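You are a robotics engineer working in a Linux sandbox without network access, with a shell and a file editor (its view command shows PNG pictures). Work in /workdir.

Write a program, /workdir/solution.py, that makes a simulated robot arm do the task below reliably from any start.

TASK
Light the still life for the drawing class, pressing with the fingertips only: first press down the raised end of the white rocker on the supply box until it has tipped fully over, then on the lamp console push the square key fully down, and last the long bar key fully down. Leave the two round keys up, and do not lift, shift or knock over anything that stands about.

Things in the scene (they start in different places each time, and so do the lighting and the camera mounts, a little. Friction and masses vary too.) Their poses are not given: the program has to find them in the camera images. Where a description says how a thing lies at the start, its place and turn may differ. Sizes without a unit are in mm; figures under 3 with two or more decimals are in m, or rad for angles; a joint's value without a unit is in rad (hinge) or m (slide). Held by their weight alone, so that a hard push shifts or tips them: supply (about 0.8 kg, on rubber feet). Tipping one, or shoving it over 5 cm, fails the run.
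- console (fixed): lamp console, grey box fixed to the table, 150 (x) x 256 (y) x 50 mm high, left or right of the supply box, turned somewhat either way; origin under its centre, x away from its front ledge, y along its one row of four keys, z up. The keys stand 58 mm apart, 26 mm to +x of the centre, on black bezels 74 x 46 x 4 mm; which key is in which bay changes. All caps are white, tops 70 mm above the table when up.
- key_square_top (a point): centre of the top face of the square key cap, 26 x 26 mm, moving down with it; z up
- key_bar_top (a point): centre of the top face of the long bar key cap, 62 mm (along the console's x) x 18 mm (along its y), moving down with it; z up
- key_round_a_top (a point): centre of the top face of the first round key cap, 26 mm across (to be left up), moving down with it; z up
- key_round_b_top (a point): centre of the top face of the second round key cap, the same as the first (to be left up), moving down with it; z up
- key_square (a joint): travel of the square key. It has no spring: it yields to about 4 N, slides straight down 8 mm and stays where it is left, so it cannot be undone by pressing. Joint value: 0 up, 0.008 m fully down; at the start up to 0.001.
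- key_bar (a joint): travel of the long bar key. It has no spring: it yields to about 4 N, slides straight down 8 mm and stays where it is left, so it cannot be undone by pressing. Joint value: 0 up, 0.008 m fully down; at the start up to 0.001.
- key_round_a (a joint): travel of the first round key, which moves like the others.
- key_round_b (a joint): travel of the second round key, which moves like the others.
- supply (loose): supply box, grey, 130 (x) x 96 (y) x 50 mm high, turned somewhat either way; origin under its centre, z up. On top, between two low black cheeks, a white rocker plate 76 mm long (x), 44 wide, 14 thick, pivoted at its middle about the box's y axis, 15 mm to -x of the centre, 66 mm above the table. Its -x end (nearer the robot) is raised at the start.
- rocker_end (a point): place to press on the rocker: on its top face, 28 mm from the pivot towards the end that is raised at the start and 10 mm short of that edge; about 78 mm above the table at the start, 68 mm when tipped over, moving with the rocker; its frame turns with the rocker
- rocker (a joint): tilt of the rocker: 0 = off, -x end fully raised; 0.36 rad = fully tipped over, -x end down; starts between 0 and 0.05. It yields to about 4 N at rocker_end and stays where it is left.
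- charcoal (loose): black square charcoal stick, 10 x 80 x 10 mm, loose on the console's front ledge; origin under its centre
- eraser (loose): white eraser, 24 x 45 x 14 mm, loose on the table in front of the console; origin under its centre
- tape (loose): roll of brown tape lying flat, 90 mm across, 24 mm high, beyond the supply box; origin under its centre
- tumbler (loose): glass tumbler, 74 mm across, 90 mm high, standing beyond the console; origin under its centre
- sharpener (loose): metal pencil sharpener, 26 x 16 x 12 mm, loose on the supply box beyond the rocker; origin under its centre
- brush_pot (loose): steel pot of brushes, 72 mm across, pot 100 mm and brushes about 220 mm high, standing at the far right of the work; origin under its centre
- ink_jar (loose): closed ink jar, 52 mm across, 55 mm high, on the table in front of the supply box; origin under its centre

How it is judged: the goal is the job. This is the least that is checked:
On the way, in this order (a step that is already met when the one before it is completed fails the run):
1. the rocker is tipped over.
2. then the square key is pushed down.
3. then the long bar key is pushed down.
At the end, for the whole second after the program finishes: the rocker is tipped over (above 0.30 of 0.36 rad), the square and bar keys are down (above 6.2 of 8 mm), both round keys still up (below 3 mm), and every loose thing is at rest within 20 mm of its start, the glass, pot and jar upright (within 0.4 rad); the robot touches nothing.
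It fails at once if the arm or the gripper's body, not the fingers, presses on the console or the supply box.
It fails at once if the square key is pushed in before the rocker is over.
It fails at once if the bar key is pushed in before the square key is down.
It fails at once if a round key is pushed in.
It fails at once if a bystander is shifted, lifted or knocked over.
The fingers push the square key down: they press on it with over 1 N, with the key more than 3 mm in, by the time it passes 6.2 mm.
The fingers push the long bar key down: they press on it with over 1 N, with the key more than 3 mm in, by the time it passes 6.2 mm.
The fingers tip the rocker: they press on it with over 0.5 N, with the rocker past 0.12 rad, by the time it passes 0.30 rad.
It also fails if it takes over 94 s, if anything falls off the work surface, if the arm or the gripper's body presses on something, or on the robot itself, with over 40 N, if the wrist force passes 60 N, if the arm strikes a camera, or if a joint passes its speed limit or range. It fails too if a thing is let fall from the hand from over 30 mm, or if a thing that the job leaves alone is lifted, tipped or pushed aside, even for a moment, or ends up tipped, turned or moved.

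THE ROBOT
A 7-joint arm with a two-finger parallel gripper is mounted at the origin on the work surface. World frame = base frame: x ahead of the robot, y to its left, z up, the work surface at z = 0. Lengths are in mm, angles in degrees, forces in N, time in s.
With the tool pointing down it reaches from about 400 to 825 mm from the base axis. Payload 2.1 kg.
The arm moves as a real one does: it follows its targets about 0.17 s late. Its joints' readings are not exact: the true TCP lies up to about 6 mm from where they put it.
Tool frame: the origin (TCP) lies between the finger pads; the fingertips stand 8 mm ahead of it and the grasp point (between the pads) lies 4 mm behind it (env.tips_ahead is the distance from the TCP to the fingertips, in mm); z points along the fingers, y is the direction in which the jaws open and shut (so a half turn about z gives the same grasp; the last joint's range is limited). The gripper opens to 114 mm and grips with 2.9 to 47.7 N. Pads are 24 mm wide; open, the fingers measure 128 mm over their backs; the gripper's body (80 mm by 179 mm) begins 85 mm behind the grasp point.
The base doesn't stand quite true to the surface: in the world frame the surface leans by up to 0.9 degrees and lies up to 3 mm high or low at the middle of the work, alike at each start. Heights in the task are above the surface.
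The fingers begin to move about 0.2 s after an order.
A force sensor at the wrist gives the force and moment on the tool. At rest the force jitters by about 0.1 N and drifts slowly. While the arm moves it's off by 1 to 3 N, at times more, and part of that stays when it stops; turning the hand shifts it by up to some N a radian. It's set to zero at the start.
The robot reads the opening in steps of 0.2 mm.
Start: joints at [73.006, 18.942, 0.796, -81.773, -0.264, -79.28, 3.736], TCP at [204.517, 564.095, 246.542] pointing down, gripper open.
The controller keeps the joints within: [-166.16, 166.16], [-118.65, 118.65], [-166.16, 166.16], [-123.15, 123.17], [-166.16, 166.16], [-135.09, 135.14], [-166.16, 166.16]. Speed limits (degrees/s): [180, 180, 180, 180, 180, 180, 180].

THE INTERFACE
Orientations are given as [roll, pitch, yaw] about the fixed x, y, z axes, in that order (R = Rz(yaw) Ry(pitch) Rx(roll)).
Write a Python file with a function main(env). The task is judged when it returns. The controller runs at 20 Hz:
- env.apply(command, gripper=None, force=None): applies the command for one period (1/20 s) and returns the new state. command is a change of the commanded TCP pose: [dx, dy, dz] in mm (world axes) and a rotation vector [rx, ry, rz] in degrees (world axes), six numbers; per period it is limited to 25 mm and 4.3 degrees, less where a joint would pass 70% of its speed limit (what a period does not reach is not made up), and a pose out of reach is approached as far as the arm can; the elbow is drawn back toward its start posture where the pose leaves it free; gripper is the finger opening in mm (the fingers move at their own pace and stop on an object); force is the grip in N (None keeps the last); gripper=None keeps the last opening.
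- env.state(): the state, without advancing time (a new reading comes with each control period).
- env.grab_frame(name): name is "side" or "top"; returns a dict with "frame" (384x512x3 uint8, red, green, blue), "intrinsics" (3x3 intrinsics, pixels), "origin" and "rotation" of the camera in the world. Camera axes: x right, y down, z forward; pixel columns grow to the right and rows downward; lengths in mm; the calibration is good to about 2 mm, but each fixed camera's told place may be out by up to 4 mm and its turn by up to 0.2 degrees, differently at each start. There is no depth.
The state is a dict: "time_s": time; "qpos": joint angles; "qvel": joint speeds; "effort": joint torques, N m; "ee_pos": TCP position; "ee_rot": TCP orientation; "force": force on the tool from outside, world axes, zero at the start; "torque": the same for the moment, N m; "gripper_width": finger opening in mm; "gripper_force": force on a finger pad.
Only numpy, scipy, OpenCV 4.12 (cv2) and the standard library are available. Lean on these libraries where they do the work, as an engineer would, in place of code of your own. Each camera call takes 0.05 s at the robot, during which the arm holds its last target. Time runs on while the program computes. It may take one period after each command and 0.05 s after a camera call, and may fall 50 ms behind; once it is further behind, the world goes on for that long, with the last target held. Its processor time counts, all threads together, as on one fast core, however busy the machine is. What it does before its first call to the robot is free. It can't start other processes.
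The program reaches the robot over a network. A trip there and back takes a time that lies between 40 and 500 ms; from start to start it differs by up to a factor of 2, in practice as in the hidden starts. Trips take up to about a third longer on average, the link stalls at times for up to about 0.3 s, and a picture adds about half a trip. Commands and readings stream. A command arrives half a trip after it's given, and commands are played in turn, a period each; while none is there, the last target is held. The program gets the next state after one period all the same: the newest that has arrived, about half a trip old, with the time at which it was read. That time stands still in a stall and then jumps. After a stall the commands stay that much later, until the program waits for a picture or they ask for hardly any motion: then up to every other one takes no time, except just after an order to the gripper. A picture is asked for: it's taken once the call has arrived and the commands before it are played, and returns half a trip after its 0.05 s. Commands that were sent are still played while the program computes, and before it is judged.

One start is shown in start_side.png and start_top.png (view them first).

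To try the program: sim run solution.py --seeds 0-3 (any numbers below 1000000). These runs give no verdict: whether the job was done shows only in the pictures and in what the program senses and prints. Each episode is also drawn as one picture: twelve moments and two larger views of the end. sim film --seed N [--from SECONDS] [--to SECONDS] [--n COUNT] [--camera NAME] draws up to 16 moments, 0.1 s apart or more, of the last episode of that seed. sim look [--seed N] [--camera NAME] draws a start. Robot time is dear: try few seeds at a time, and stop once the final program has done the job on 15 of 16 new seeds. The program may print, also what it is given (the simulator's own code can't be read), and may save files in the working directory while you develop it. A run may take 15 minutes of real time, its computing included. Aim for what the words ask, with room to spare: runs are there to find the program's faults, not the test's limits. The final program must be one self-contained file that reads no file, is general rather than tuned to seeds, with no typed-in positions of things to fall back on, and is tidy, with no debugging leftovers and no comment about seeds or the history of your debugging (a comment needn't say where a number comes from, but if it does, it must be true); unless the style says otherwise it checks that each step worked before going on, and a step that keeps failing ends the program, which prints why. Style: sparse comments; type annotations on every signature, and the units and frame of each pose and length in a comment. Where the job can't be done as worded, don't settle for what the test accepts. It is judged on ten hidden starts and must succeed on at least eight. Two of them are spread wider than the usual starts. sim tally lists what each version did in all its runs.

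View /workdir/start_side.png

View /workdir/start_top.png

```bash
cd /workdir; ls -la; sim --help; sim run --help; sim look --help; python3 -V; nproc
```

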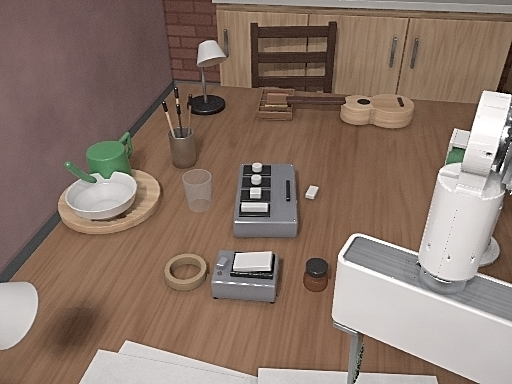

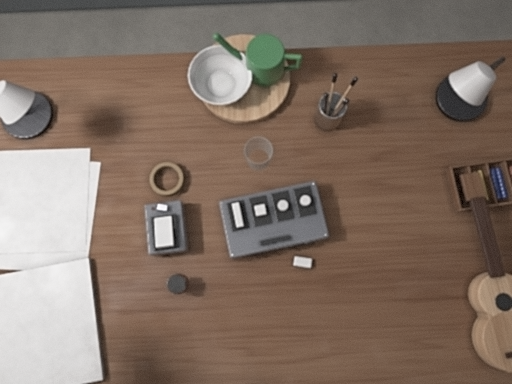

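```text
total 560
drwxr-xr-x  3 agent agent   4096 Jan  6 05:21 .
drwxr-xr-x 23 root  root    4096 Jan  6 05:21 ..
drwxr-xr-x  2 agent agent   4096 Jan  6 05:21 pics
-rw-r--r--  1 agent agent 293364 Jan  1  1970 start_side.png
-rw-r--r--  1 agent agent 262933 Jan  1  1970 start_top.png
usage: sim [-h] {run,look,film,tally} ...

positional arguments:
  {run,look,film,tally}

options:
  -h, --help            show this help message and exit
usage: sim run [-h] [--seeds SEEDS] [--film] program

positional arguments:
  program

options:
  -h, --help     show this help message and exit
  --seeds SEEDS
  --film
usage: sim look [-h] [--seed SEED] [--camera CAMERA]

options:
  -h, --help       show this help message and exit
  --seed SEED
  --camera CAMERA
Python 3.13.15
4
```

```bash
cd /workdir; for s in 0 1 2 3 4 5; do sim look --seed $s; done; ls pics; sim tally; python3 -c "import cv2,scipy,numpy;print(cv2.__version__,scipy.__version__,numpy.__version__)"; pip list 2>/dev/null
```

```text
picture: /workdir/pics/look_1.png
picture: /workdir/pics/look_2.png
picture: /workdir/pics/look_3.png
picture: /workdir/pics/look_4.png
picture: /workdir/pics/look_5.png
picture: /workdir/pics/look_6.png
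look_1.png
look_2.png
look_3.png
look_4.png
look_5.png
look_6.png
no runs yet
4.12.0 1.16.1 2.3.5
```

View /workdir/pics/look_1.png

```bash
cd /workdir; python3 -c "
import cv2
print(cv2.imread('pics/look_1.png').shape)"
```

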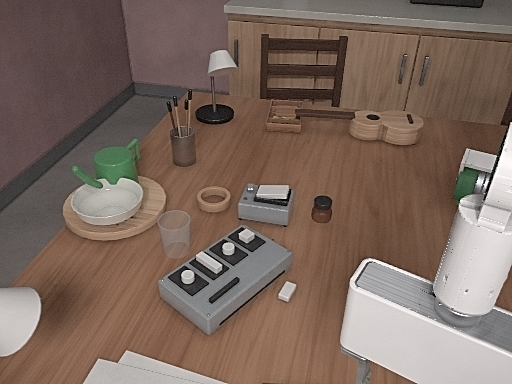

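```text
(384, 512, 3)
```

```bash
cd /workdir; mkdir -p data; cat > cap.py <<'E'
import numpy as np, pickle, time, os
def main(env):
    out={'s':env.state(),'f':[]}
    for i in range(3):
        for n in ('top','side'):
            f=env.grab_frame(n); out['f'].append((n,f))
            print(n, env.state()['time_s'])
    k=len(os.listdir('/workdir/data'))
    pickle.dump(out,open(f'/workdir/data/cap_{k:03d}.pkl','wb'))
    print(out['s'], env.tips_ahead, [a for a in dir(env) if a[0]!='_'])
    for n,f in out['f'][:2]: print(n,f['intrinsics'],f['origin'],f['rotation'], f.keys())
E
sim run cap.py --seeds 0-3; ls data pics
```

```text
seed 0: ran (5.52 s)
  peaks (forces smoothed over 0.04 s; joint_speed as a share of its limit): {'wrist_N': 0.24, 'joint_speed': 0.01}
  printed:
    top 0.5
    side 1.2
    top 1.925
    side 2.6167
    top 3.3167
    side 4.0
    {'time_s': 0.0, 'qpos': array([ 72.92089441,  18.94247702,   0.99003148, -81.77806452,
            -0.26012976, -79.08548179,   3.79764694]), 'qvel': array([ 0.06063155, -0.10336205, -0.22360305,  0.02606557, -0.06057594,
            0.20713058, -0.23687525]), 'effort': array([ 2.39164075e-01, -2.43859690e+01, -7.11607945e-01,  1.24803254e+01,
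           -4.60595124e-01, -2.42618823e-02,  2.79391601e-02]), 'ee_pos': array([203.93334088, 565.6869133 , 246.38832675]), 'ee_rot': array([-179.92133496,   -0.19197755,   70.10780605]), 'force': array([0., 0., 0.]), 'torque': array([-0.00172107, -0.00111325, -0.00258876]), 'gripper_force': 0.0, 'gripper_width': 113.62799999999999} 8.0 ['Unreachable', 'apply', 'grab_frame', 'state', 'tips_ahead']
    top [[455.01237736   0.         256.17860068]
     [  0.         455.01237736 193.94175184]
     [  0.           0.           1.        ]] [ 284.93257579  -54.16421228 1193.70135468] [-167.97841213    0.4976486   -90.33390256] dict_keys(['frame', 'intrinsics', 'origin', 'rotation'])
    side [[466.66077189   0.         251.63536839]
     [  0.         466.66077189 194.52612905]
     [  0.           0.           1.        ]] [306.43878235 862.45436633 741.31077731] [-1.25496024e+02 -1.55874652e-01 -1.66324331e+02] dict_keys(['frame', 'intrinsics', 'origin', 'rotation'])
seed 1: ran (4.96 s)
  peaks (forces smoothed over 0.04 s; joint_speed as a share of its limit): {'wrist_N': 0.24, 'joint_speed': 0.01}
  printed:
    top 0.4167
    side 1.025
    top 1.6417
    side 2.2333
    top 2.8667
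    side 3.4667
    {'time_s': 0.0, 'qpos': array([ 72.92153935,  18.94306807,   0.98913206, -81.77870648,
            -0.25994757, -79.08377591,   3.79637218]), 'qvel': array([ 0.09331546, -0.02035663,  0.20282198,  0.21942195, -0.03251985,
            0.0374756 , -0.17284152]), 'effort': array([ 2.40908525e-01, -2.43729886e+01, -7.05367809e-01,  1.24957771e+01,
           -4.49032376e-01, -1.92765115e-02,  2.77359224e-02]), 'ee_pos': array([203.93543901, 565.69090971, 246.37755484]), 'ee_rot': array([-179.92141025,   -0.19245296,   70.10884303]), 'force': array([0., 0., 0.]), 'torque': array([ 0.00255461, -0.00584484,  0.00172925]), 'gripper_force': 0.0, 'gripper_width': 113.62799999999999} 8.0 ['Unreachable', 'apply', 'grab_frame', 'state', 'tips_ahead']
    top [[455.01237736   0.         256.17860068]
     [  0.         455.01237736 193.94175184]
     [  0.           0.           1.        ]] [ 269.6688505   -44.58319303 1216.29531268] [-167.5545958     1.08656972  -92.35346146] dict_keys(['frame', 'intrinsics', 'origin', 'rotation'])
    side [[466.66077189   0.         251.63536839]
     [  0.         466.66077189 194.52612905]
     [  0.           0.           1.        ]] [305.80399432 876.84214389 755.6342711 ] [-126.04170227    1.77065479 -167.9267409 ] dict_keys(['frame', 'intrinsics', 'origin', 'rotation'])
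seed 2: ran (4.53 s)
  peaks (forces smoothed over 0.04 s; joint_speed as a share of its limit): {'wrist_N': 0.24, 'joint_speed': 0.01}
  printed:
    top 0.375
    side 0.9083
    top 1.45
    side 1.9833
    top 2.525
    side 3.05
    {'time_s': 0.0, 'qpos': array([ 72.92240743,  18.94309015,   0.98954686, -81.77812466,
            -0.26064924, -79.0832585 ,   3.79680199]), 'qvel': array([ 0.42346762,  0.06882025,  0.09544624, -0.13687858, -0.06011116,
           -0.07656836, -0.24193128]), 'effort': array([ 2.38929904e-01, -2.43849031e+01, -7.24767995e-01,  1.24801838e+01,
           -4.57039013e-01, -2.33809232e-02,  1.38988396e-02]), 'ee_pos': array([203.9290968 , 565.7017244 , 246.38205618]), 'ee_rot': array([-179.921891  ,   -0.19356636,   70.10980191]), 'force': array([0., 0., 0.]), 'torque': array([ 0.00064337,  0.00335651, -0.00182808]), 'gripper_force': 0.0, 'gripper_width': 113.62799999999999} 8.0 ['Unreachable', 'apply', 'grab_frame', 'state', 'tips_ahead']
    top [[455.01237736   0.         256.17860068]
     [  0.         455.01237736 193.94175184]
     [  0.           0.           1.        ]] [ 279.31206443  -26.70507596 1219.65610757] [-167.8106736     0.50229547  -96.34331775] dict_keys(['frame', 'intrinsics', 'origin', 'rotation'])
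    side [[466.66077189   0.         251.63536839]
     [  0.         466.66077189 194.52612905]
     [  0.           0.           1.        ]] [301.30542078 879.31756012 777.01936692] [-126.20268681    0.50157608 -166.08642106] dict_keys(['frame', 'intrinsics', 'origin', 'rotation'])
seed 3: ran (5.06 s)
  peaks (forces smoothed over 0.04 s; joint_speed as a share of its limit): {'wrist_N': 0.24, 'joint_speed': 0.01}
  printed:
    top 0.4333
    side 1.0667
    top 1.6917
    side 2.3
    top 2.9333
    side 3.5667
    {'time_s': 0.0, 'qpos': array([ 72.92178192,  18.9429741 ,   0.9889027 , -81.77819796,
            -0.25907956, -79.08411573,   3.79700536]), 'qvel': array([ 0.30679968,  0.11293215, -0.08260567, -0.08483895, -0.16839623,
           -0.26817356, -0.2710784 ]), 'effort': array([ 2.52108361e-01, -2.43793600e+01, -7.17991088e-01,  1.24683295e+01,
           -4.57376479e-01, -1.58467918e-02,  3.04449808e-02]), 'ee_pos': array([203.93078092, 565.69364146, 246.38207374]), 'ee_rot': array([-179.92061614,   -0.19266129,   70.10806893]), 'force': array([0., 0., 0.]), 'torque': array([-0.00170021, -0.00236359, -0.00361435]), 'gripper_force': 0.0, 'gripper_width': 113.62799999999999} 8.0 ['Unreachable', 'apply', 'grab_frame', 'state', 'tips_ahead']
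    top [[455.01237736   0.         256.17860068]
     [  0.         455.01237736 193.94175184]
     [  0.           0.           1.        ]] [ 292.56109495  -43.64155249 1220.94683058] [-169.49600833    1.00984292  -88.67365333] dict_keys(['frame', 'intrinsics', 'origin', 'rotation'])
    side [[466.66077189   0.         251.63536839]
     [  0.         466.66077189 194.52612905]
     [  0.           0.           1.        ]] [286.032302   884.39395802 741.08374867] [-123.99082348    0.22036837 -166.70111438] dict_keys(['frame', 'intrinsics', 'origin', 'rotation'])
4 run
data:
cap_000.pkl
cap_001.pkl
cap_002.pkl
cap_003.pkl

pics:
look_1.png
look_2.png
look_3.png
look_4.png
look_5.png
look_6.png
```

```bash
cd /workdir; cat > v1.py <<'E'
import pickle,cv2,numpy as np
from scipy.spatial.transform import Rotation as R
rows=[]
for k in range(4):
    d=pickle.load(open(f'data/cap_{k:03d}.pkl','rb'))
    r=[]
    for n in ('top','side'):
        fs=[f['frame'].astype(float) for m,f in d['f'] if m==n]
        print(k,n,np.std(fs[0]-fs[1])/1.414)
        r.append(fs[0].astype(np.uint8)[...,::-1])
    rows.append(np.hstack(r))
cv2.imwrite('pics/a.png',np.vstack(rows))
d=pickle.load(open(f'data/cap_000.pkl','rb'))
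a=d['f'][0][1]['frame'][130:330,80:380,::-1]; b=d['f'][1][1]['frame'][160:350,100:400,::-1]
cv2.imwrite('pics/b.png',cv2.resize(np.vstack([a,b]),None,fx=4,fy=4,interpolation=cv2.INTER_CUBIC))
E
python3 v1.py; for s in 6 7 8 9 10 11; do sim look --seed $s --camera top; done
```

View /workdir/pics/a.png

View /workdir/pics/b.png

```text
0 top 2.211428381602276
0 side 2.4531296277071633
1 top 2.139376526649922
1 side 2.13686675080846
2 top 2.2487702844268944
2 side 2.6695597450083253
3 top 2.2294185851361994
3 side 2.561121398018954
picture: /workdir/pics/look_7.png
picture: /workdir/pics/look_8.png
picture: /workdir/pics/look_9.png
picture: /workdir/pics/look_10.png
picture: /workdir/pics/look_11.png
picture: /workdir/pics/look_12.png
```

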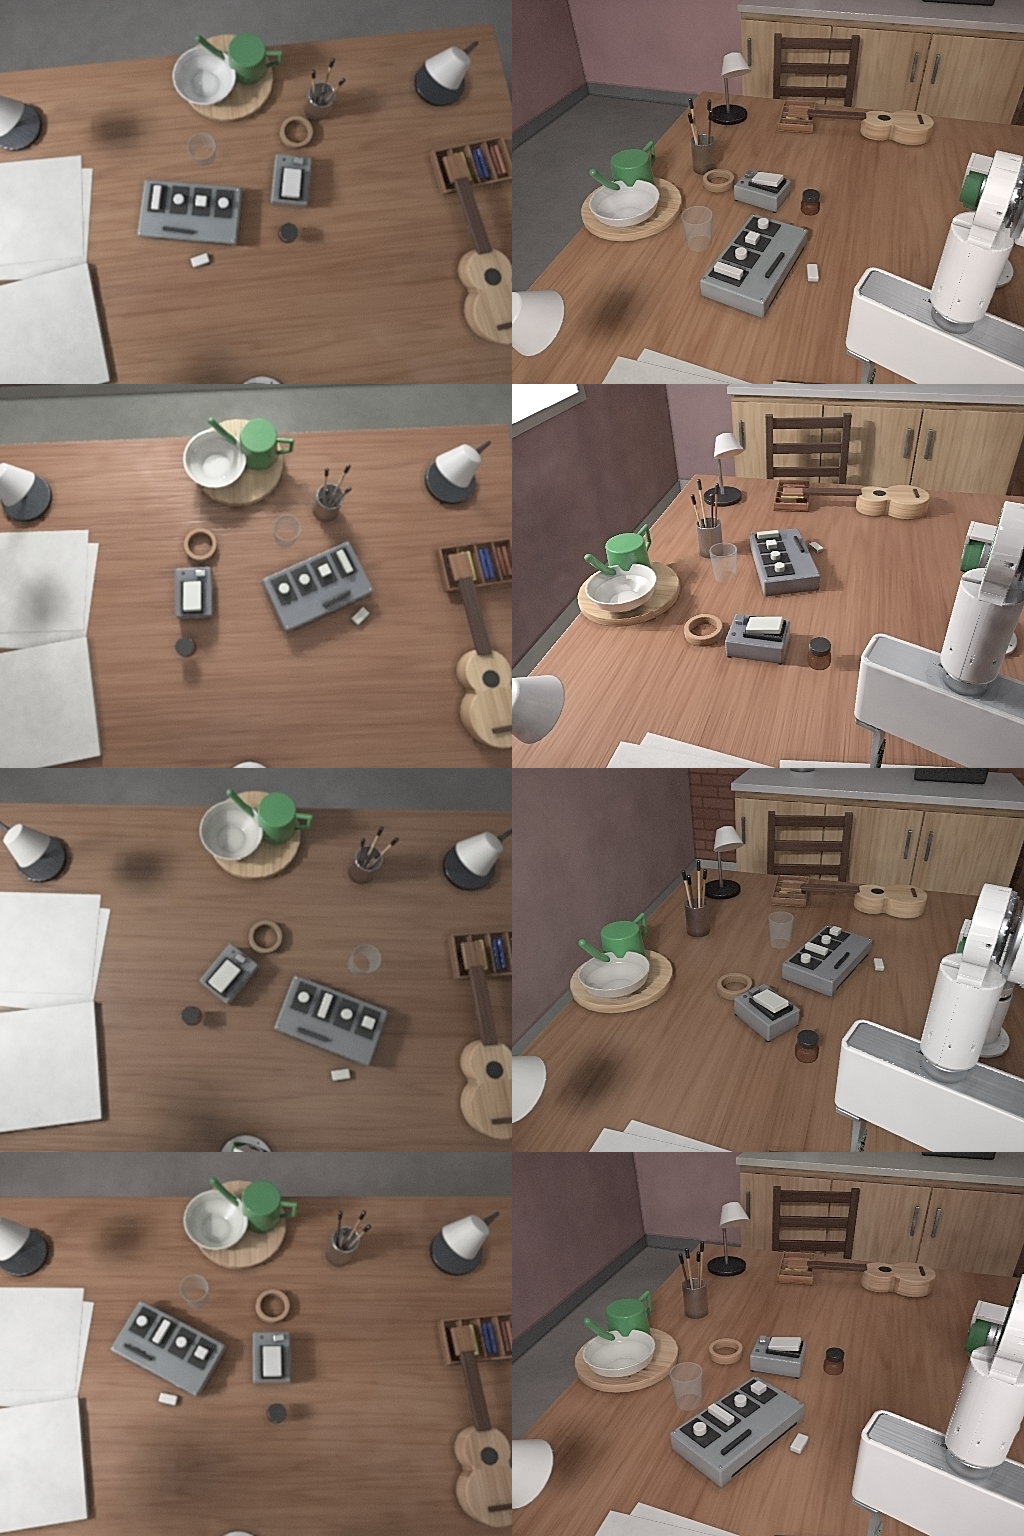

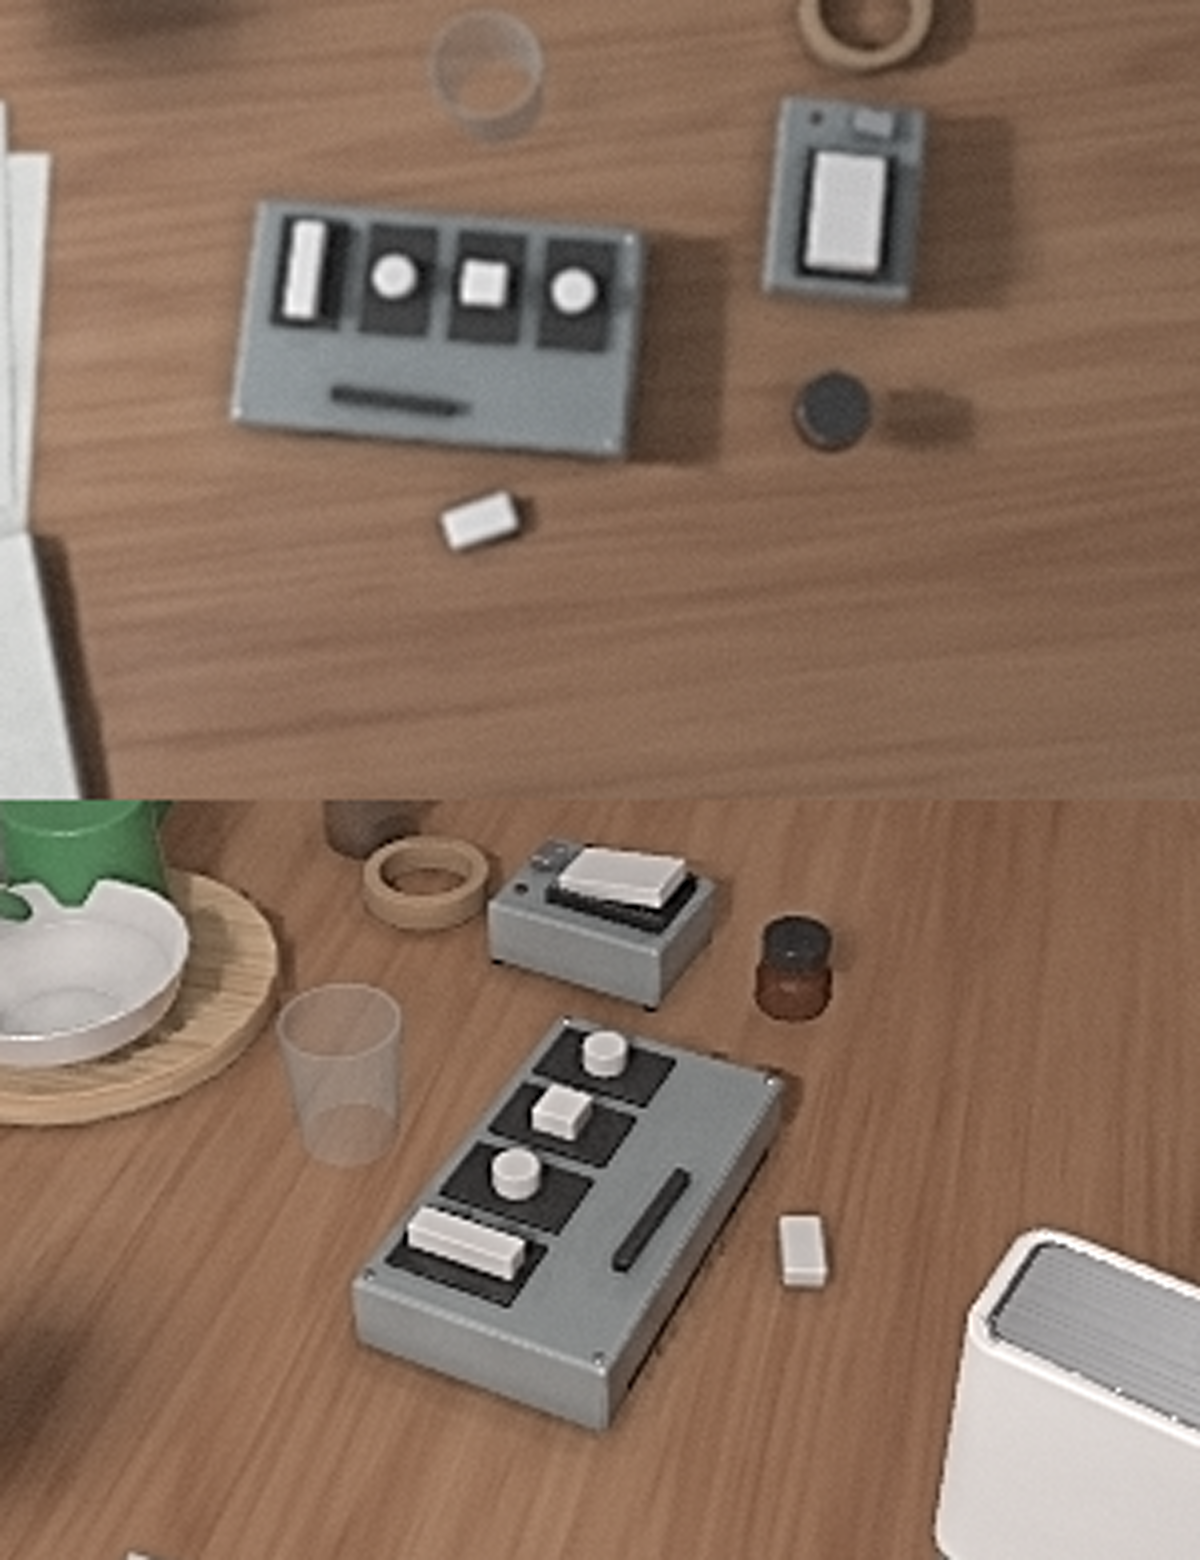

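```bash
cd /workdir; for s in $(seq 12 25); do sim look --seed $s --camera top >/dev/null; done; python3 -c "
import cv2,numpy as np
ims=[cv2.imread(f'pics/look_{i}.png')[20:340,70:450] for i in range(7,27)]
cv2.imwrite('pics/a.png',np.vstack([np.hstack(ims[i:i+5]) for i in range(0,20,5)]))"
```

View /workdir/pics/a.png

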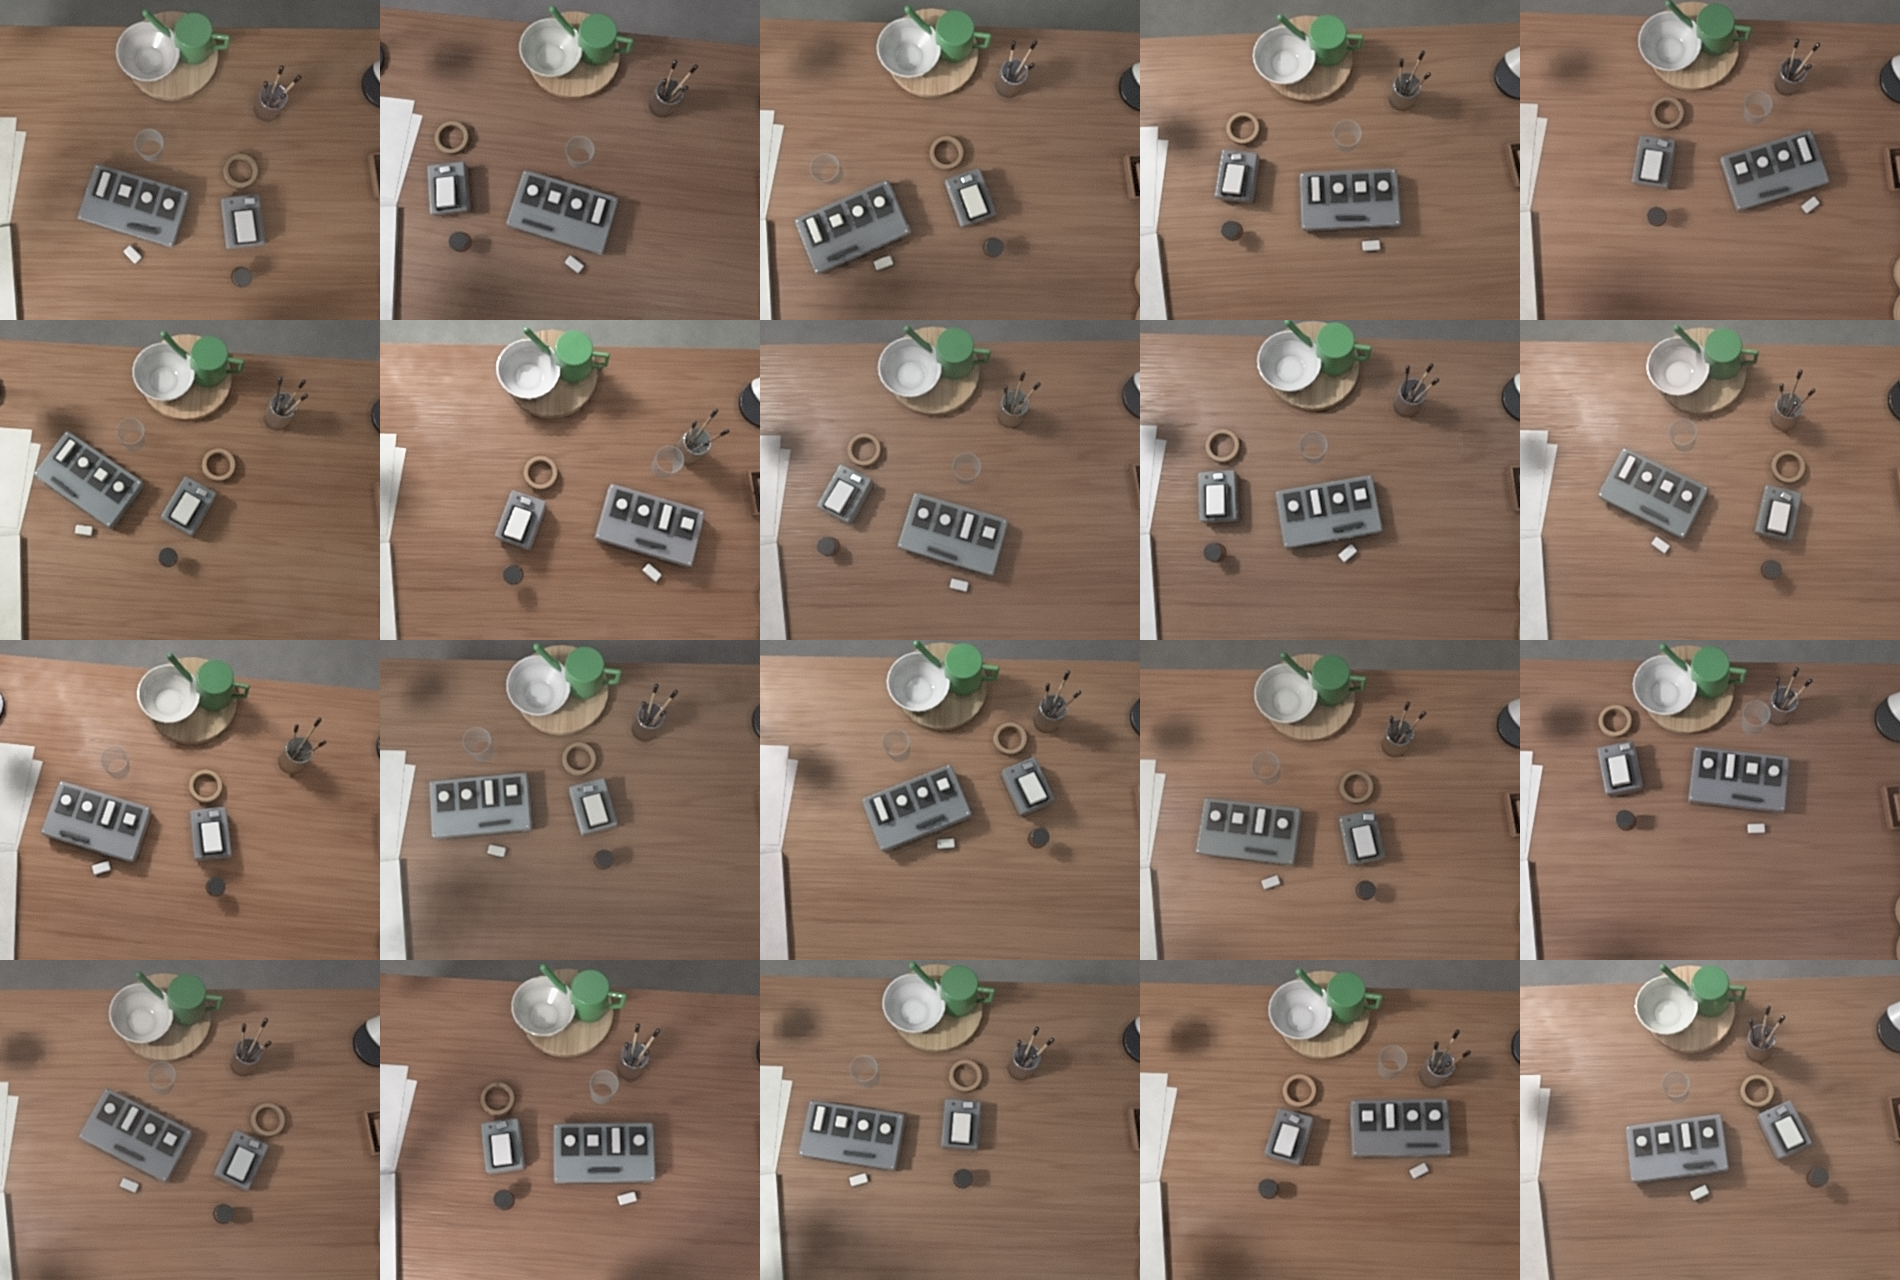

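```bash
cd /workdir; cat > v2.py <<'E'
import pickle,cv2,numpy as np
def avg(k,n):
    d=pickle.load(open(f'data/cap_{k:03d}.pkl','rb'))
    return np.mean([f['frame'] for m,f in d['f'] if m==n],0).astype(np.uint8)[...,::-1]
def c(im,x,y,r=40): return cv2.resize(im[y-r:y+r,x-r:x+r],None,fx=6,fy=6,interpolation=cv2.INTER_CUBIC)
a=[c(avg(1,'side'),246,252),c(avg(2,'side'),255,242),c(avg(1,'top'),194,210),c(avg(2,'top'),229,206)]
b=[c(avg(1,'side'),272,177),c(avg(1,'side'),198,145),c(avg(1,'top'),330,110),c(avg(1,'top'),318,200)]
cv2.imwrite('pics/a.png',np.vstack([np.hstack(a),np.hstack(b)]))
E
python3 v2.py
```

View /workdir/pics/a.png

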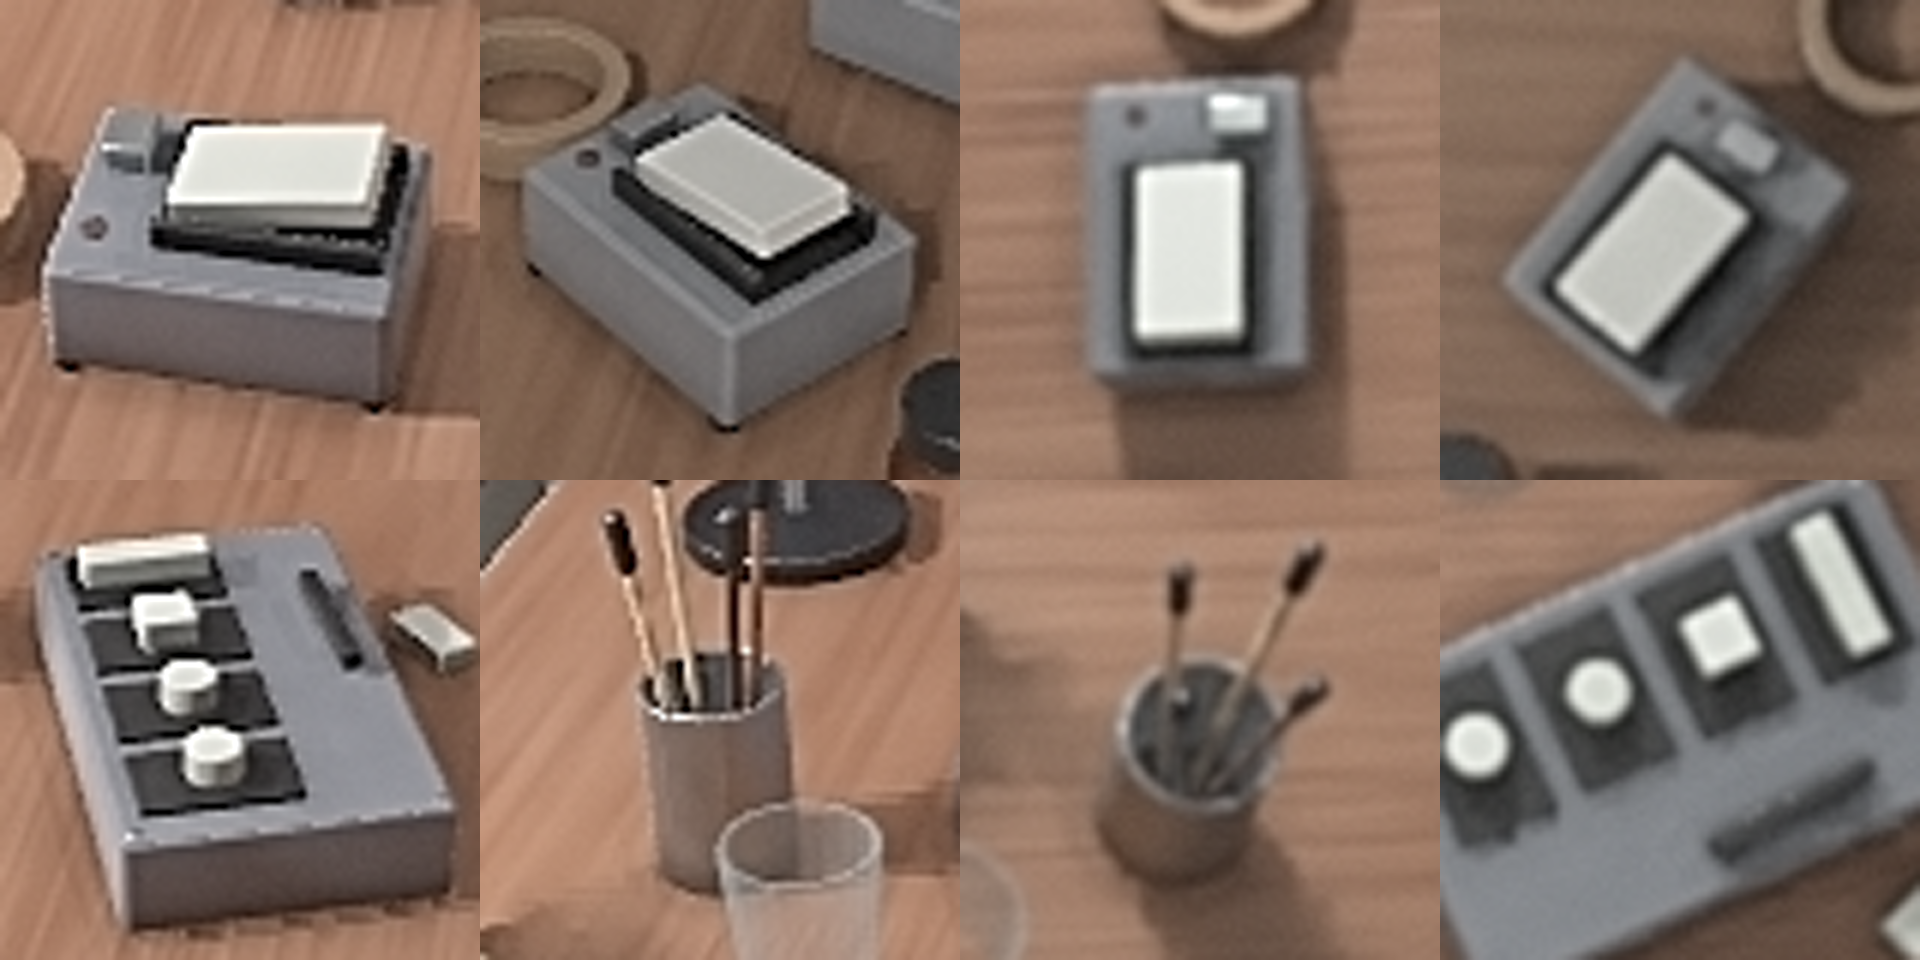

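```bash
cd /workdir; cat > vis.py <<'E'
from dataclasses import dataclass
from typing import Any, Callable, Sequence

import cv2
import numpy as np
from scipy.spatial.transform import Rotation

cv2.setNumThreads(1)
Array = np.ndarray
Solid = tuple[str, Array]
BAYS = (-87.0, -29.0, 29.0, 87.0)
KEY_X, KEY_TOP, KEY_TRAVEL = 26.0, 70.0, 8.0
PIVOT = np.array([-15.0, 0.0, 66.0])
GRID = 2.5
X_RANGE, Y_RANGE = (250.0, 1050.0), (-600.0, 600.0)

@dataclass
class View:
    image: Array
    intrinsics: Array
    origin: Array
    rotation: Array

    def project(self, points: Array) -> Array:
        p = (points - self.origin) @ self.rotation @ self.intrinsics.T
        return p[..., :2] / p[..., 2:]

    def plan(self, z: float) -> Array:
        x, y = np.meshgrid(np.arange(*X_RANGE, GRID), np.arange(*Y_RANGE, GRID), indexing="ij")
        uv = self.project(np.dstack([x, y, np.full_like(x, z)])).astype(np.float32)
        return cv2.remap(self.image, uv, None, cv2.INTER_LINEAR, borderMode=cv2.BORDER_REPLICATE)

def mkview(fs):
    f=fs[0]
    return View(np.mean([g['frame'] for g in fs],0).astype(np.float32),np.array(f['intrinsics']),np.array(f['origin']),Rotation.from_euler('xyz',f['rotation'],degrees=True).as_matrix())

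def place(points: Array, pose: Array) -> Array:
    c, s = np.cos(np.radians(pose[2])), np.sin(np.radians(pose[2]))
    return points @ np.array([[c, s, 0], [-s, c, 0], [0, 0, 1]]) + [pose[0], pose[1], 0]

def prism(outline, x, y, low, high):
    return np.array([[[x + u, y + v, z] for u, v in outline] for z in (low, high)])

def rect(l, w):
    return np.array([[-1, -1], [1, -1], [1, 1], [-1, 1]]) * [l / 2, w / 2]

def disc(d):
    a = np.linspace(0, 2 * np.pi, 20, endpoint=False)
    return np.c_[np.cos(a), np.sin(a)] * d / 2

CAPS = {"round": disc(26), "square": rect(26, 26), "bar": rect(62, 18)}

def console_model(kinds, travel=(0,0,0,0)):
    solids = [("box", prism(rect(150, 256), 0, 0, 0, 50))]
    solids += [("bezel", prism(rect(74, 46), KEY_X, y, 50, 54)) for y in BAYS]
    solids += [("cap", prism(CAPS[k], KEY_X, y, 54, KEY_TOP - t)) for k, y, t in zip(kinds, BAYS, travel)]
    return solids

def rocker_points(p, angle):
    return Rotation.from_rotvec([0, 0.18 - angle, 0]).apply(p.reshape(-1,3)).reshape(p.shape) + PIVOT

SUR=[86,60,58]
def supply_model(angle=0.025):
    return [("box", prism(rect(130, 96), 0, 0, 3, 50)),
            ("bezel", prism(rect(SUR[0], SUR[1]), PIVOT[0], 0, 50, SUR[2])),
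            ("cap", rocker_points(prism(rect(76, 44), 0, 0, -7, 7), angle))]

SHADE={"box":110,"bezel":50,"cap":220}
def search(view, solids, z, radius):
    plan = view.plan(z)[..., 2]
    n = int(radius / GRID)
    best = (-1.0, None)
    for yaw in np.arange(-72, 73, 4.0):
        t = np.full((8*n+4, 8*n+4), 70, np.uint8)
        for material, solid in solids:
            p = place(solid[1], np.array([0, 0, yaw]))[:, 1::-1]
            cv2.fillConvexPoly(t, np.round((p / GRID + n) * 4 + 1.5).astype(np.int32), SHADE[material])
        t = cv2.resize(t, (2*n+1, 2*n+1), interpolation=cv2.INTER_AREA).astype(np.float32)
        _, score, _, (j, i) = cv2.minMaxLoc(cv2.matchTemplate(plan, t, cv2.TM_CCOEFF_NORMED))
        if score > best[0]:
            best = (score, np.array([X_RANGE[0] + (i + n) * GRID, Y_RANGE[0] + (j + n) * GRID, yaw]))
    return best

class Patch:
    S = 4
    def __init__(self, view, solids, pose, margin=4):
        self.view = view
        uv = view.project(place(np.vstack([s.reshape(-1, 3) for _, s in solids]), pose))
        self.corner = np.maximum(np.floor(uv.min(0)).astype(int) - margin, 0)
        end = np.minimum(np.ceil(uv.max(0)).astype(int) + margin, view.image.shape[1::-1])
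        self.size = end - self.corner
        mask = np.zeros(self.size[::-1], np.uint8)
        cv2.fillConvexPoly(mask, cv2.convexHull(np.round(uv - self.corner).astype(np.int32)), 1)
        self.mask = cv2.dilate(mask, np.ones((2*margin-1,)*2, np.uint8)) > 0
        self.pixels = view.image[self.corner[1]:end[1], self.corner[0]:end[0]][self.mask]

    def cover(self, solids, pose):
        labels = np.zeros(self.size[::-1] * self.S, np.uint8)
        names = list(dict.fromkeys(m for m, _ in solids))
        for material, solid in solids:
            uv = self.view.project(place(solid, pose)) - self.corner
            uv = np.round(((uv + 0.5) * self.S - 0.5) * 16).astype(np.int32)
            k = 1 + 2 * names.index(material)
            cv2.fillConvexPoly(labels, cv2.convexHull(uv.reshape(-1, 2)), k, shift=4)
            cv2.fillConvexPoly(labels, uv[1], k + 1, shift=4)
        out = []
        for k in range(1 + 2 * len(names)):
            c = cv2.resize(cv2.compare(labels, k, cv2.CMP_EQ), tuple(self.size), interpolation=cv2.INTER_AREA)
            out.append(cv2.GaussianBlur(c.astype(np.float32) / 255, (5, 5), 0.6)[self.mask])
        return np.array(out, float).T

    def residual(self, solids, pose):
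        a = self.cover(solids, pose)
        colours = np.linalg.solve(a.T @ a + 1e-3 * np.eye(a.shape[1]), a.T @ self.pixels)
        return (self.pixels - a @ colours).ravel()

def descend(residual, start, steps, n=8):
    p = np.array(start, float)
    for _ in range(n):
        r = residual(p)
        w = 1 / np.sqrt(1 + (r / 25) ** 2)
        jac = np.array([(residual(p + d) - residual(p - d)) / 2 for d in np.diag(steps)]).T
        move = -np.linalg.lstsq(jac * w[:, None], r * w, rcond=None)[0]
        p += np.clip(move, -4, 4) * steps
        if np.abs(move).max() < 0.1:
            break
    return p
E
cat > t1.py <<'E'
import pickle,glob,time,itertools
from vis import *
ims=[]
for fn in sorted(glob.glob('data/cap_*.pkl')):
    d=pickle.load(open(fn,'rb'))
    V={n:mkview([f for m,f in d['f'] if m==n]) for n in ('top','side')}
    t=time.process_time()
    sc,pc=search(V['top'],console_model(['round']*4),58,140)
    ss,ps=search(V['top'],supply_model(),65,75)
    print(fn,sc,pc,ss,ps,time.process_time()-t)
    H=sorted(set(itertools.permutations(['round','round','square','bar'])))
    P=Patch(V['top'],console_model(H[0]),pc)
    kinds=min(H,key=lambda h:np.sum(P.residual(console_model(h),pc)**2))
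    row=[]
    for n in V:
        for name,m,p in (('c',console_model(kinds),pc),('s',supply_model(),ps)):
            P=Patch(V[n],m,p)
            q=descend(lambda q:P.residual(m,q),p,np.array([1,1,.7]))
            r=P.residual(m,q)
            print(' ',n,name,q.round(1),r.std().round(1),1-r.var()/P.pixels.var(0).mean())
            if name=='c':
                e=sorted((np.sum(P.residual(console_model(h),q)**2),h) for h in H)
                print('    ',e[0][1],[round(x[0]/1e3) for x in e[:3]])
            im=np.zeros((150,320,3));a=np.zeros((*P.mask.shape,3));a[P.mask]=P.pixels;b=a.copy();b[P.mask]=r.reshape(-1,3)*1.5+128
            h,w=a.shape[:2];im[:h,:w]=a[:150];im[:h,160:160+w]=b[:150];row.append(im if name=='c' else im[:,np.r_[0:90,160:250]])
    print(time.process_time()-t)
    ims.append(np.hstack(row))
cv2.imwrite('pics/a.png',cv2.resize(np.vstack(ims).clip(0,255).astype(np.uint8)[...,::-1],None,fx=2,fy=2,interpolation=cv2.INTER_NEAREST))
E
OMP_NUM_THREADS=1 OPENBLAS_NUM_THREADS=1 python3 t1.py
```

View /workdir/pics/a.png

```text
data/cap_000.pkl 0.6710837483406067 [507.5 135.  -12. ] 0.9035553336143494 [ 562.5 -140.   -12. ] 0.17342846500000003
  top c [507.  134.6 -11.3] 17.9 0.817652534376639
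     ('round', 'square', 'round', 'bar') [6783, 8451, 8497]
  top s [ 562.6 -140.8  -12.1] 17.5 0.8552888942339012
  side c [508.6 134.  -11.5] 25.7 0.6373609718282367
     ('round', 'square', 'round', 'bar') [16919, 18695, 19150]
  side s [ 564.8 -139.9  -13.2] 21.9 0.7099428139633412
0.48892107800000006
data/cap_001.pkl 0.680926501750946 [ 502.5 -192.5   20. ] 0.8880068063735962 [500. 135.   0.] 0.16945791999999993
  top c [ 502.8 -192.4   21.7] 17.4 0.798197437886097
     ('bar', 'square', 'round', 'round') [6591, 8086, 8132]
  top s [5.003e+02 1.344e+02 2.000e-01] 21.8 0.856998618684857
  side c [ 505.3 -195.4   21.7] 30.9 0.6122583681254341
     ('bar', 'square', 'round', 'round') [13669, 14402, 14538]
  side s [501.2 128.6  -1.1] 29.9 0.6943692230764729
0.5119078840000001
data/cap_002.pkl 0.4552547037601471 [ 390.  -157.5  -24. ] 0.8748628497123718 [480.  55. -40.] 0.16885845999999982
  top c [ 384.3 -157.6  -20.4] 22.8 0.5160415606716808
     ('round', 'bar', 'round', 'square') [11410, 11495, 11568]
  top s [480.4  55.2 -37.5] 19.7 0.8342483425396559
  side c [ 384.1 -156.5  -21.2] 29.7 0.33697616645534123
     ('round', 'bar', 'round', 'square') [14448, 15268, 15286]
  side s [480.5  49.6 -38. ] 20.6 0.7461746361166277
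0.6462971879999999
data/cap_003.pkl 0.6539188623428345 [530. 185. -28.] 0.8995392322540283 [500. -85.   0.] 0.16573831699999997
  top c [528.9 184.3 -28.7] 19.4 0.8050068546606923
     ('square', 'round', 'bar', 'round') [8413, 9952, 9979]
  top s [ 5.015e+02 -8.400e+01  2.000e-01] 19.3 0.833951966797878
  side c [523.2 180.7 -29. ] 23.6 0.661695055359389
     ('square', 'round', 'bar', 'round') [17066, 19605, 20300]
  side s [ 4.966e+02 -8.500e+01  2.000e-01] 20.0 0.7598882501306119
0.6554755050000003
```

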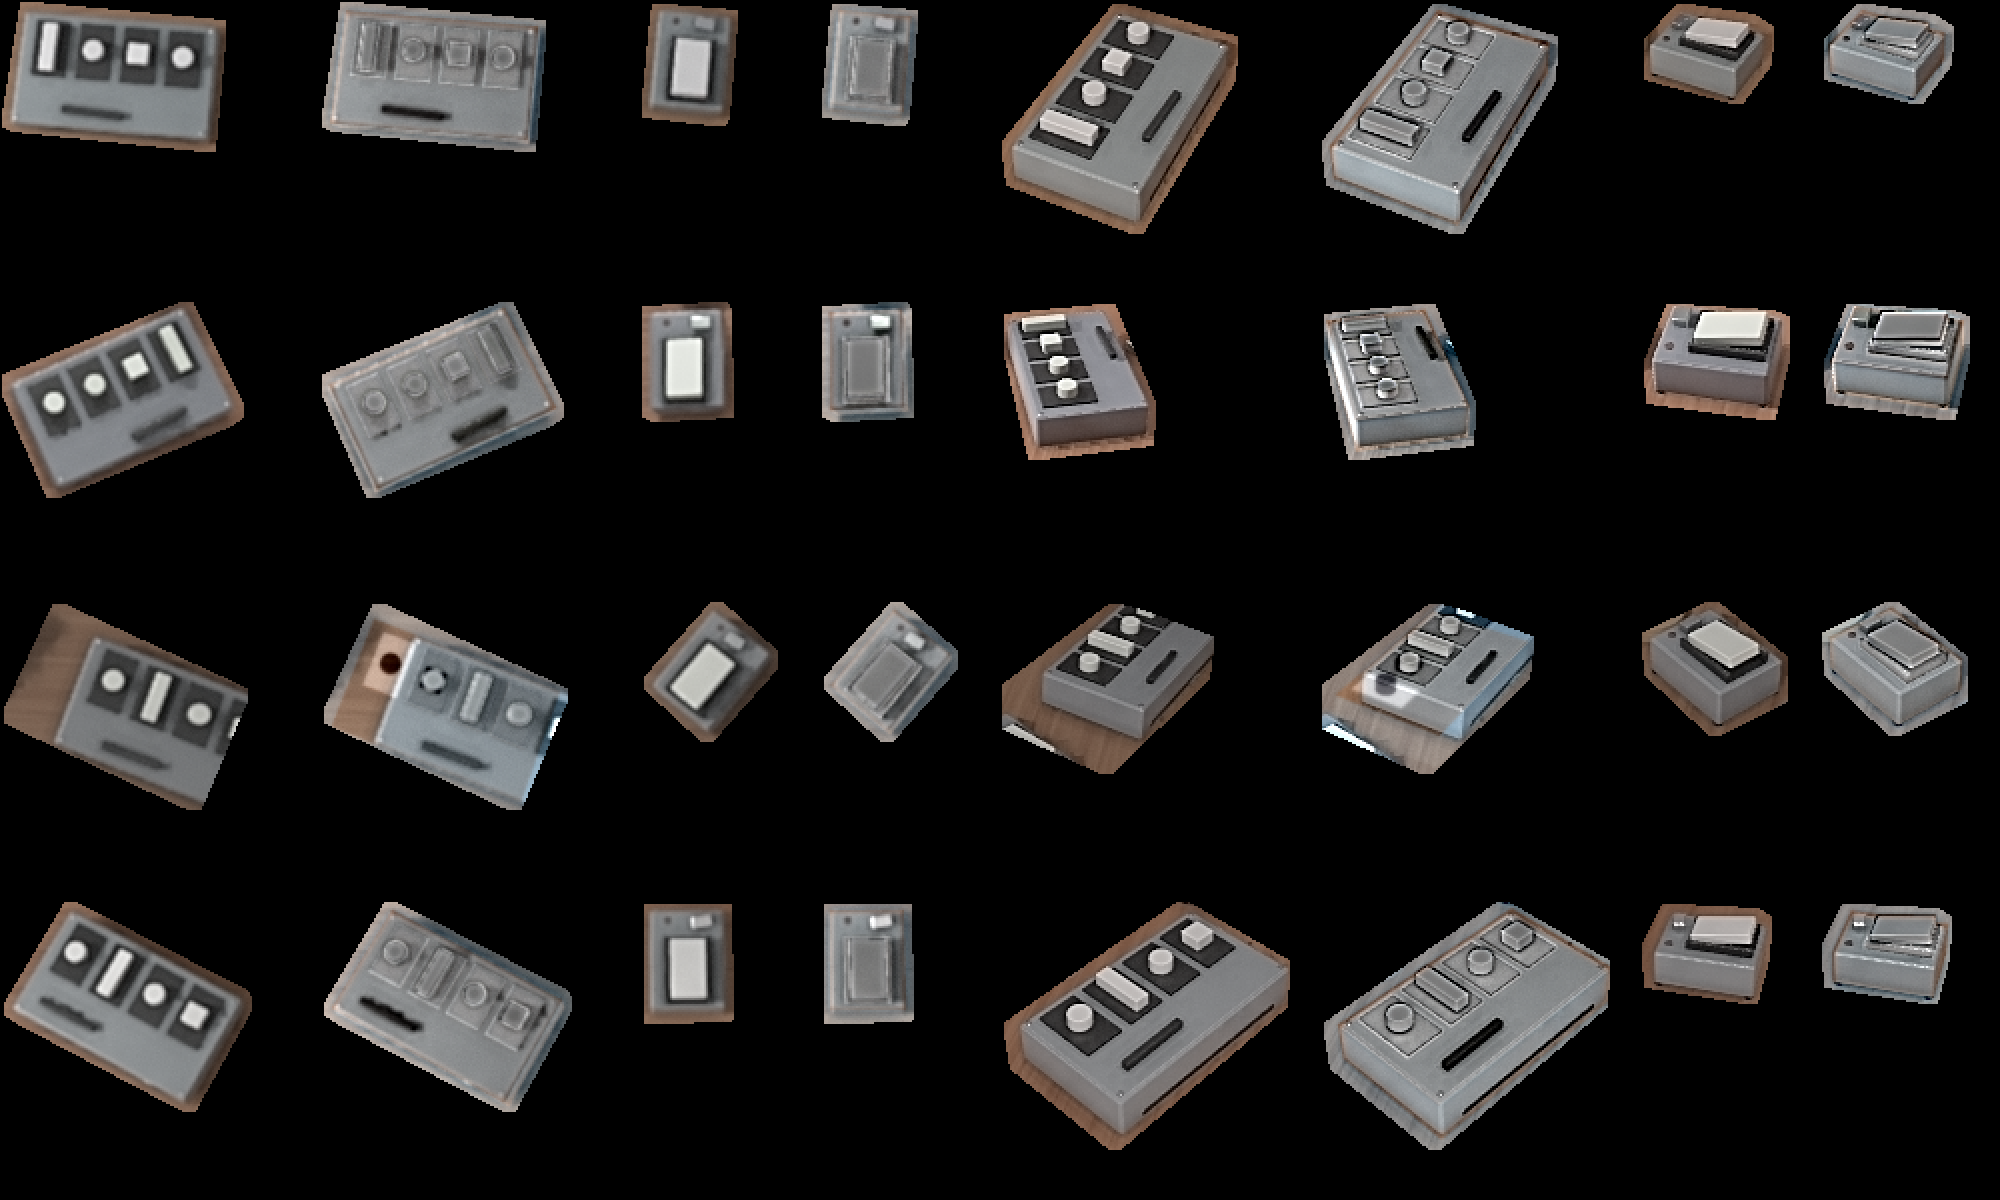

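```bash
cd /workdir; sed -i 's/X_RANGE, Y_RANGE = .*/X_RANGE, Y_RANGE = (100.0, 1050.0), (-650.0, 650.0)/' vis.py
cat vis.py > exp1.py; cat >> exp1.py <<'E'
import itertools,pickle
def main(env):
    log=[];frames=[]
    def grab(n,tag):
        f=env.grab_frame(n);frames.append((tag,n,f,env.state()));return f
    V={n:mkview([grab(n,'start')]) for n in ('top','side')}
    sc,pc=search(V['top'],console_model(['round']*4),58,140)
    ss,ps=search(V['top'],supply_model(),65,75)
    H=sorted(set(itertools.permutations(['round','round','square','bar'])))
    P=Patch(V['top'],console_model(H[0]),pc)
    kinds=min(H,key=lambda h:np.sum(P.residual(console_model(h),pc)**2))
    m=console_model(kinds);pc=descend(lambda q:P.residual(m,q),pc,np.array([1,1,.7]))
    m=supply_model();P=Patch(V['top'],m,ps);ps=descend(lambda q:P.residual(m,q),ps,np.array([1,1,.7]))
    print(kinds,pc,ps)
    s=env.state();C={'p':np.array(s['ee_pos']),'r':Rotation.from_euler('xyz',s['ee_rot'],degrees=True)}
    def step(p,r,tag):
        s=env.apply(np.r_[p-C['p'],(r*C['r'].inv()).as_rotvec(degrees=True)],gripper=0,force=20)
        C['p']=p;C['r']=r;log.append((tag,p.copy(),s));return s
    def move(p,yaw,v=200):
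        r=Rotation.from_euler('xyz',[180,0,yaw],degrees=True);p0,r0=C['p'],C['r'];w=(r*r0.inv()).as_rotvec(degrees=True)
        n=int(20*max(1.5*np.linalg.norm(p-p0)/v,1.5*np.linalg.norm(w)/50,.6))
        for i in range(1,n+1):
            u=i/n;u=u*u*(3-2*u);step(p0+u*(p-p0),Rotation.from_rotvec(u*w,degrees=True)*r0,'move')
    def wait(n,tag='wait'):
        for _ in range(n): s=step(C['p'],C['r'],tag)
        return s
    T=[('rocker',place(rocker_points(np.array([-32,0,7.]),0),ps),ps[2])]+[(k,place(np.array([26,BAYS[kinds.index(k)],70.]),pc),pc[2]) for k in('square','bar')]
    for i,(name,t,yaw) in enumerate(T):
        if name=='bar': yaw+=90
        move(np.r_[t[:2],250 if i==0 else 130],yaw);move(t+[0,0,8+16],yaw);wait(6)
        grab('side','hover'+name);grab('top','hover'+name)
        f0=wait(6)['force'][2]
        for _ in range(300):
            s=step(C['p']-[0,0,.125],C['r'],name)
            if s['force'][2]-f0>11:break
        wait(20,name+'hold');grab('side','down'+name)
        move(np.r_[t[:2],130],yaw)
    move(np.r_[t[:2],250],yaw);wait(10);grab('side','end');grab('top','end')
    pickle.dump(dict(log=log,frames=frames,T=T,pc=pc,ps=ps,kinds=kinds),open('/workdir/data/exp1.pkl','wb'))
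E
sim run exp1.py --seeds 0
```

```text
seed 0: ran (58.86 s, 0.38 s of it while the program computed)
  peaks (forces smoothed over 0.04 s; joint_speed as a share of its limit): {'wrist_N': 21.7, 'joint_speed': 0.3}
  printed:
    ('square', 'round', 'bar', 'round') [528.83999147 184.25526856 -28.70325969] [ 5.01510037e+02 -8.40494421e+01  2.47672813e-01]
seed 0 drawn, picture: /workdir/pics/film_5_0.png
1 run
```

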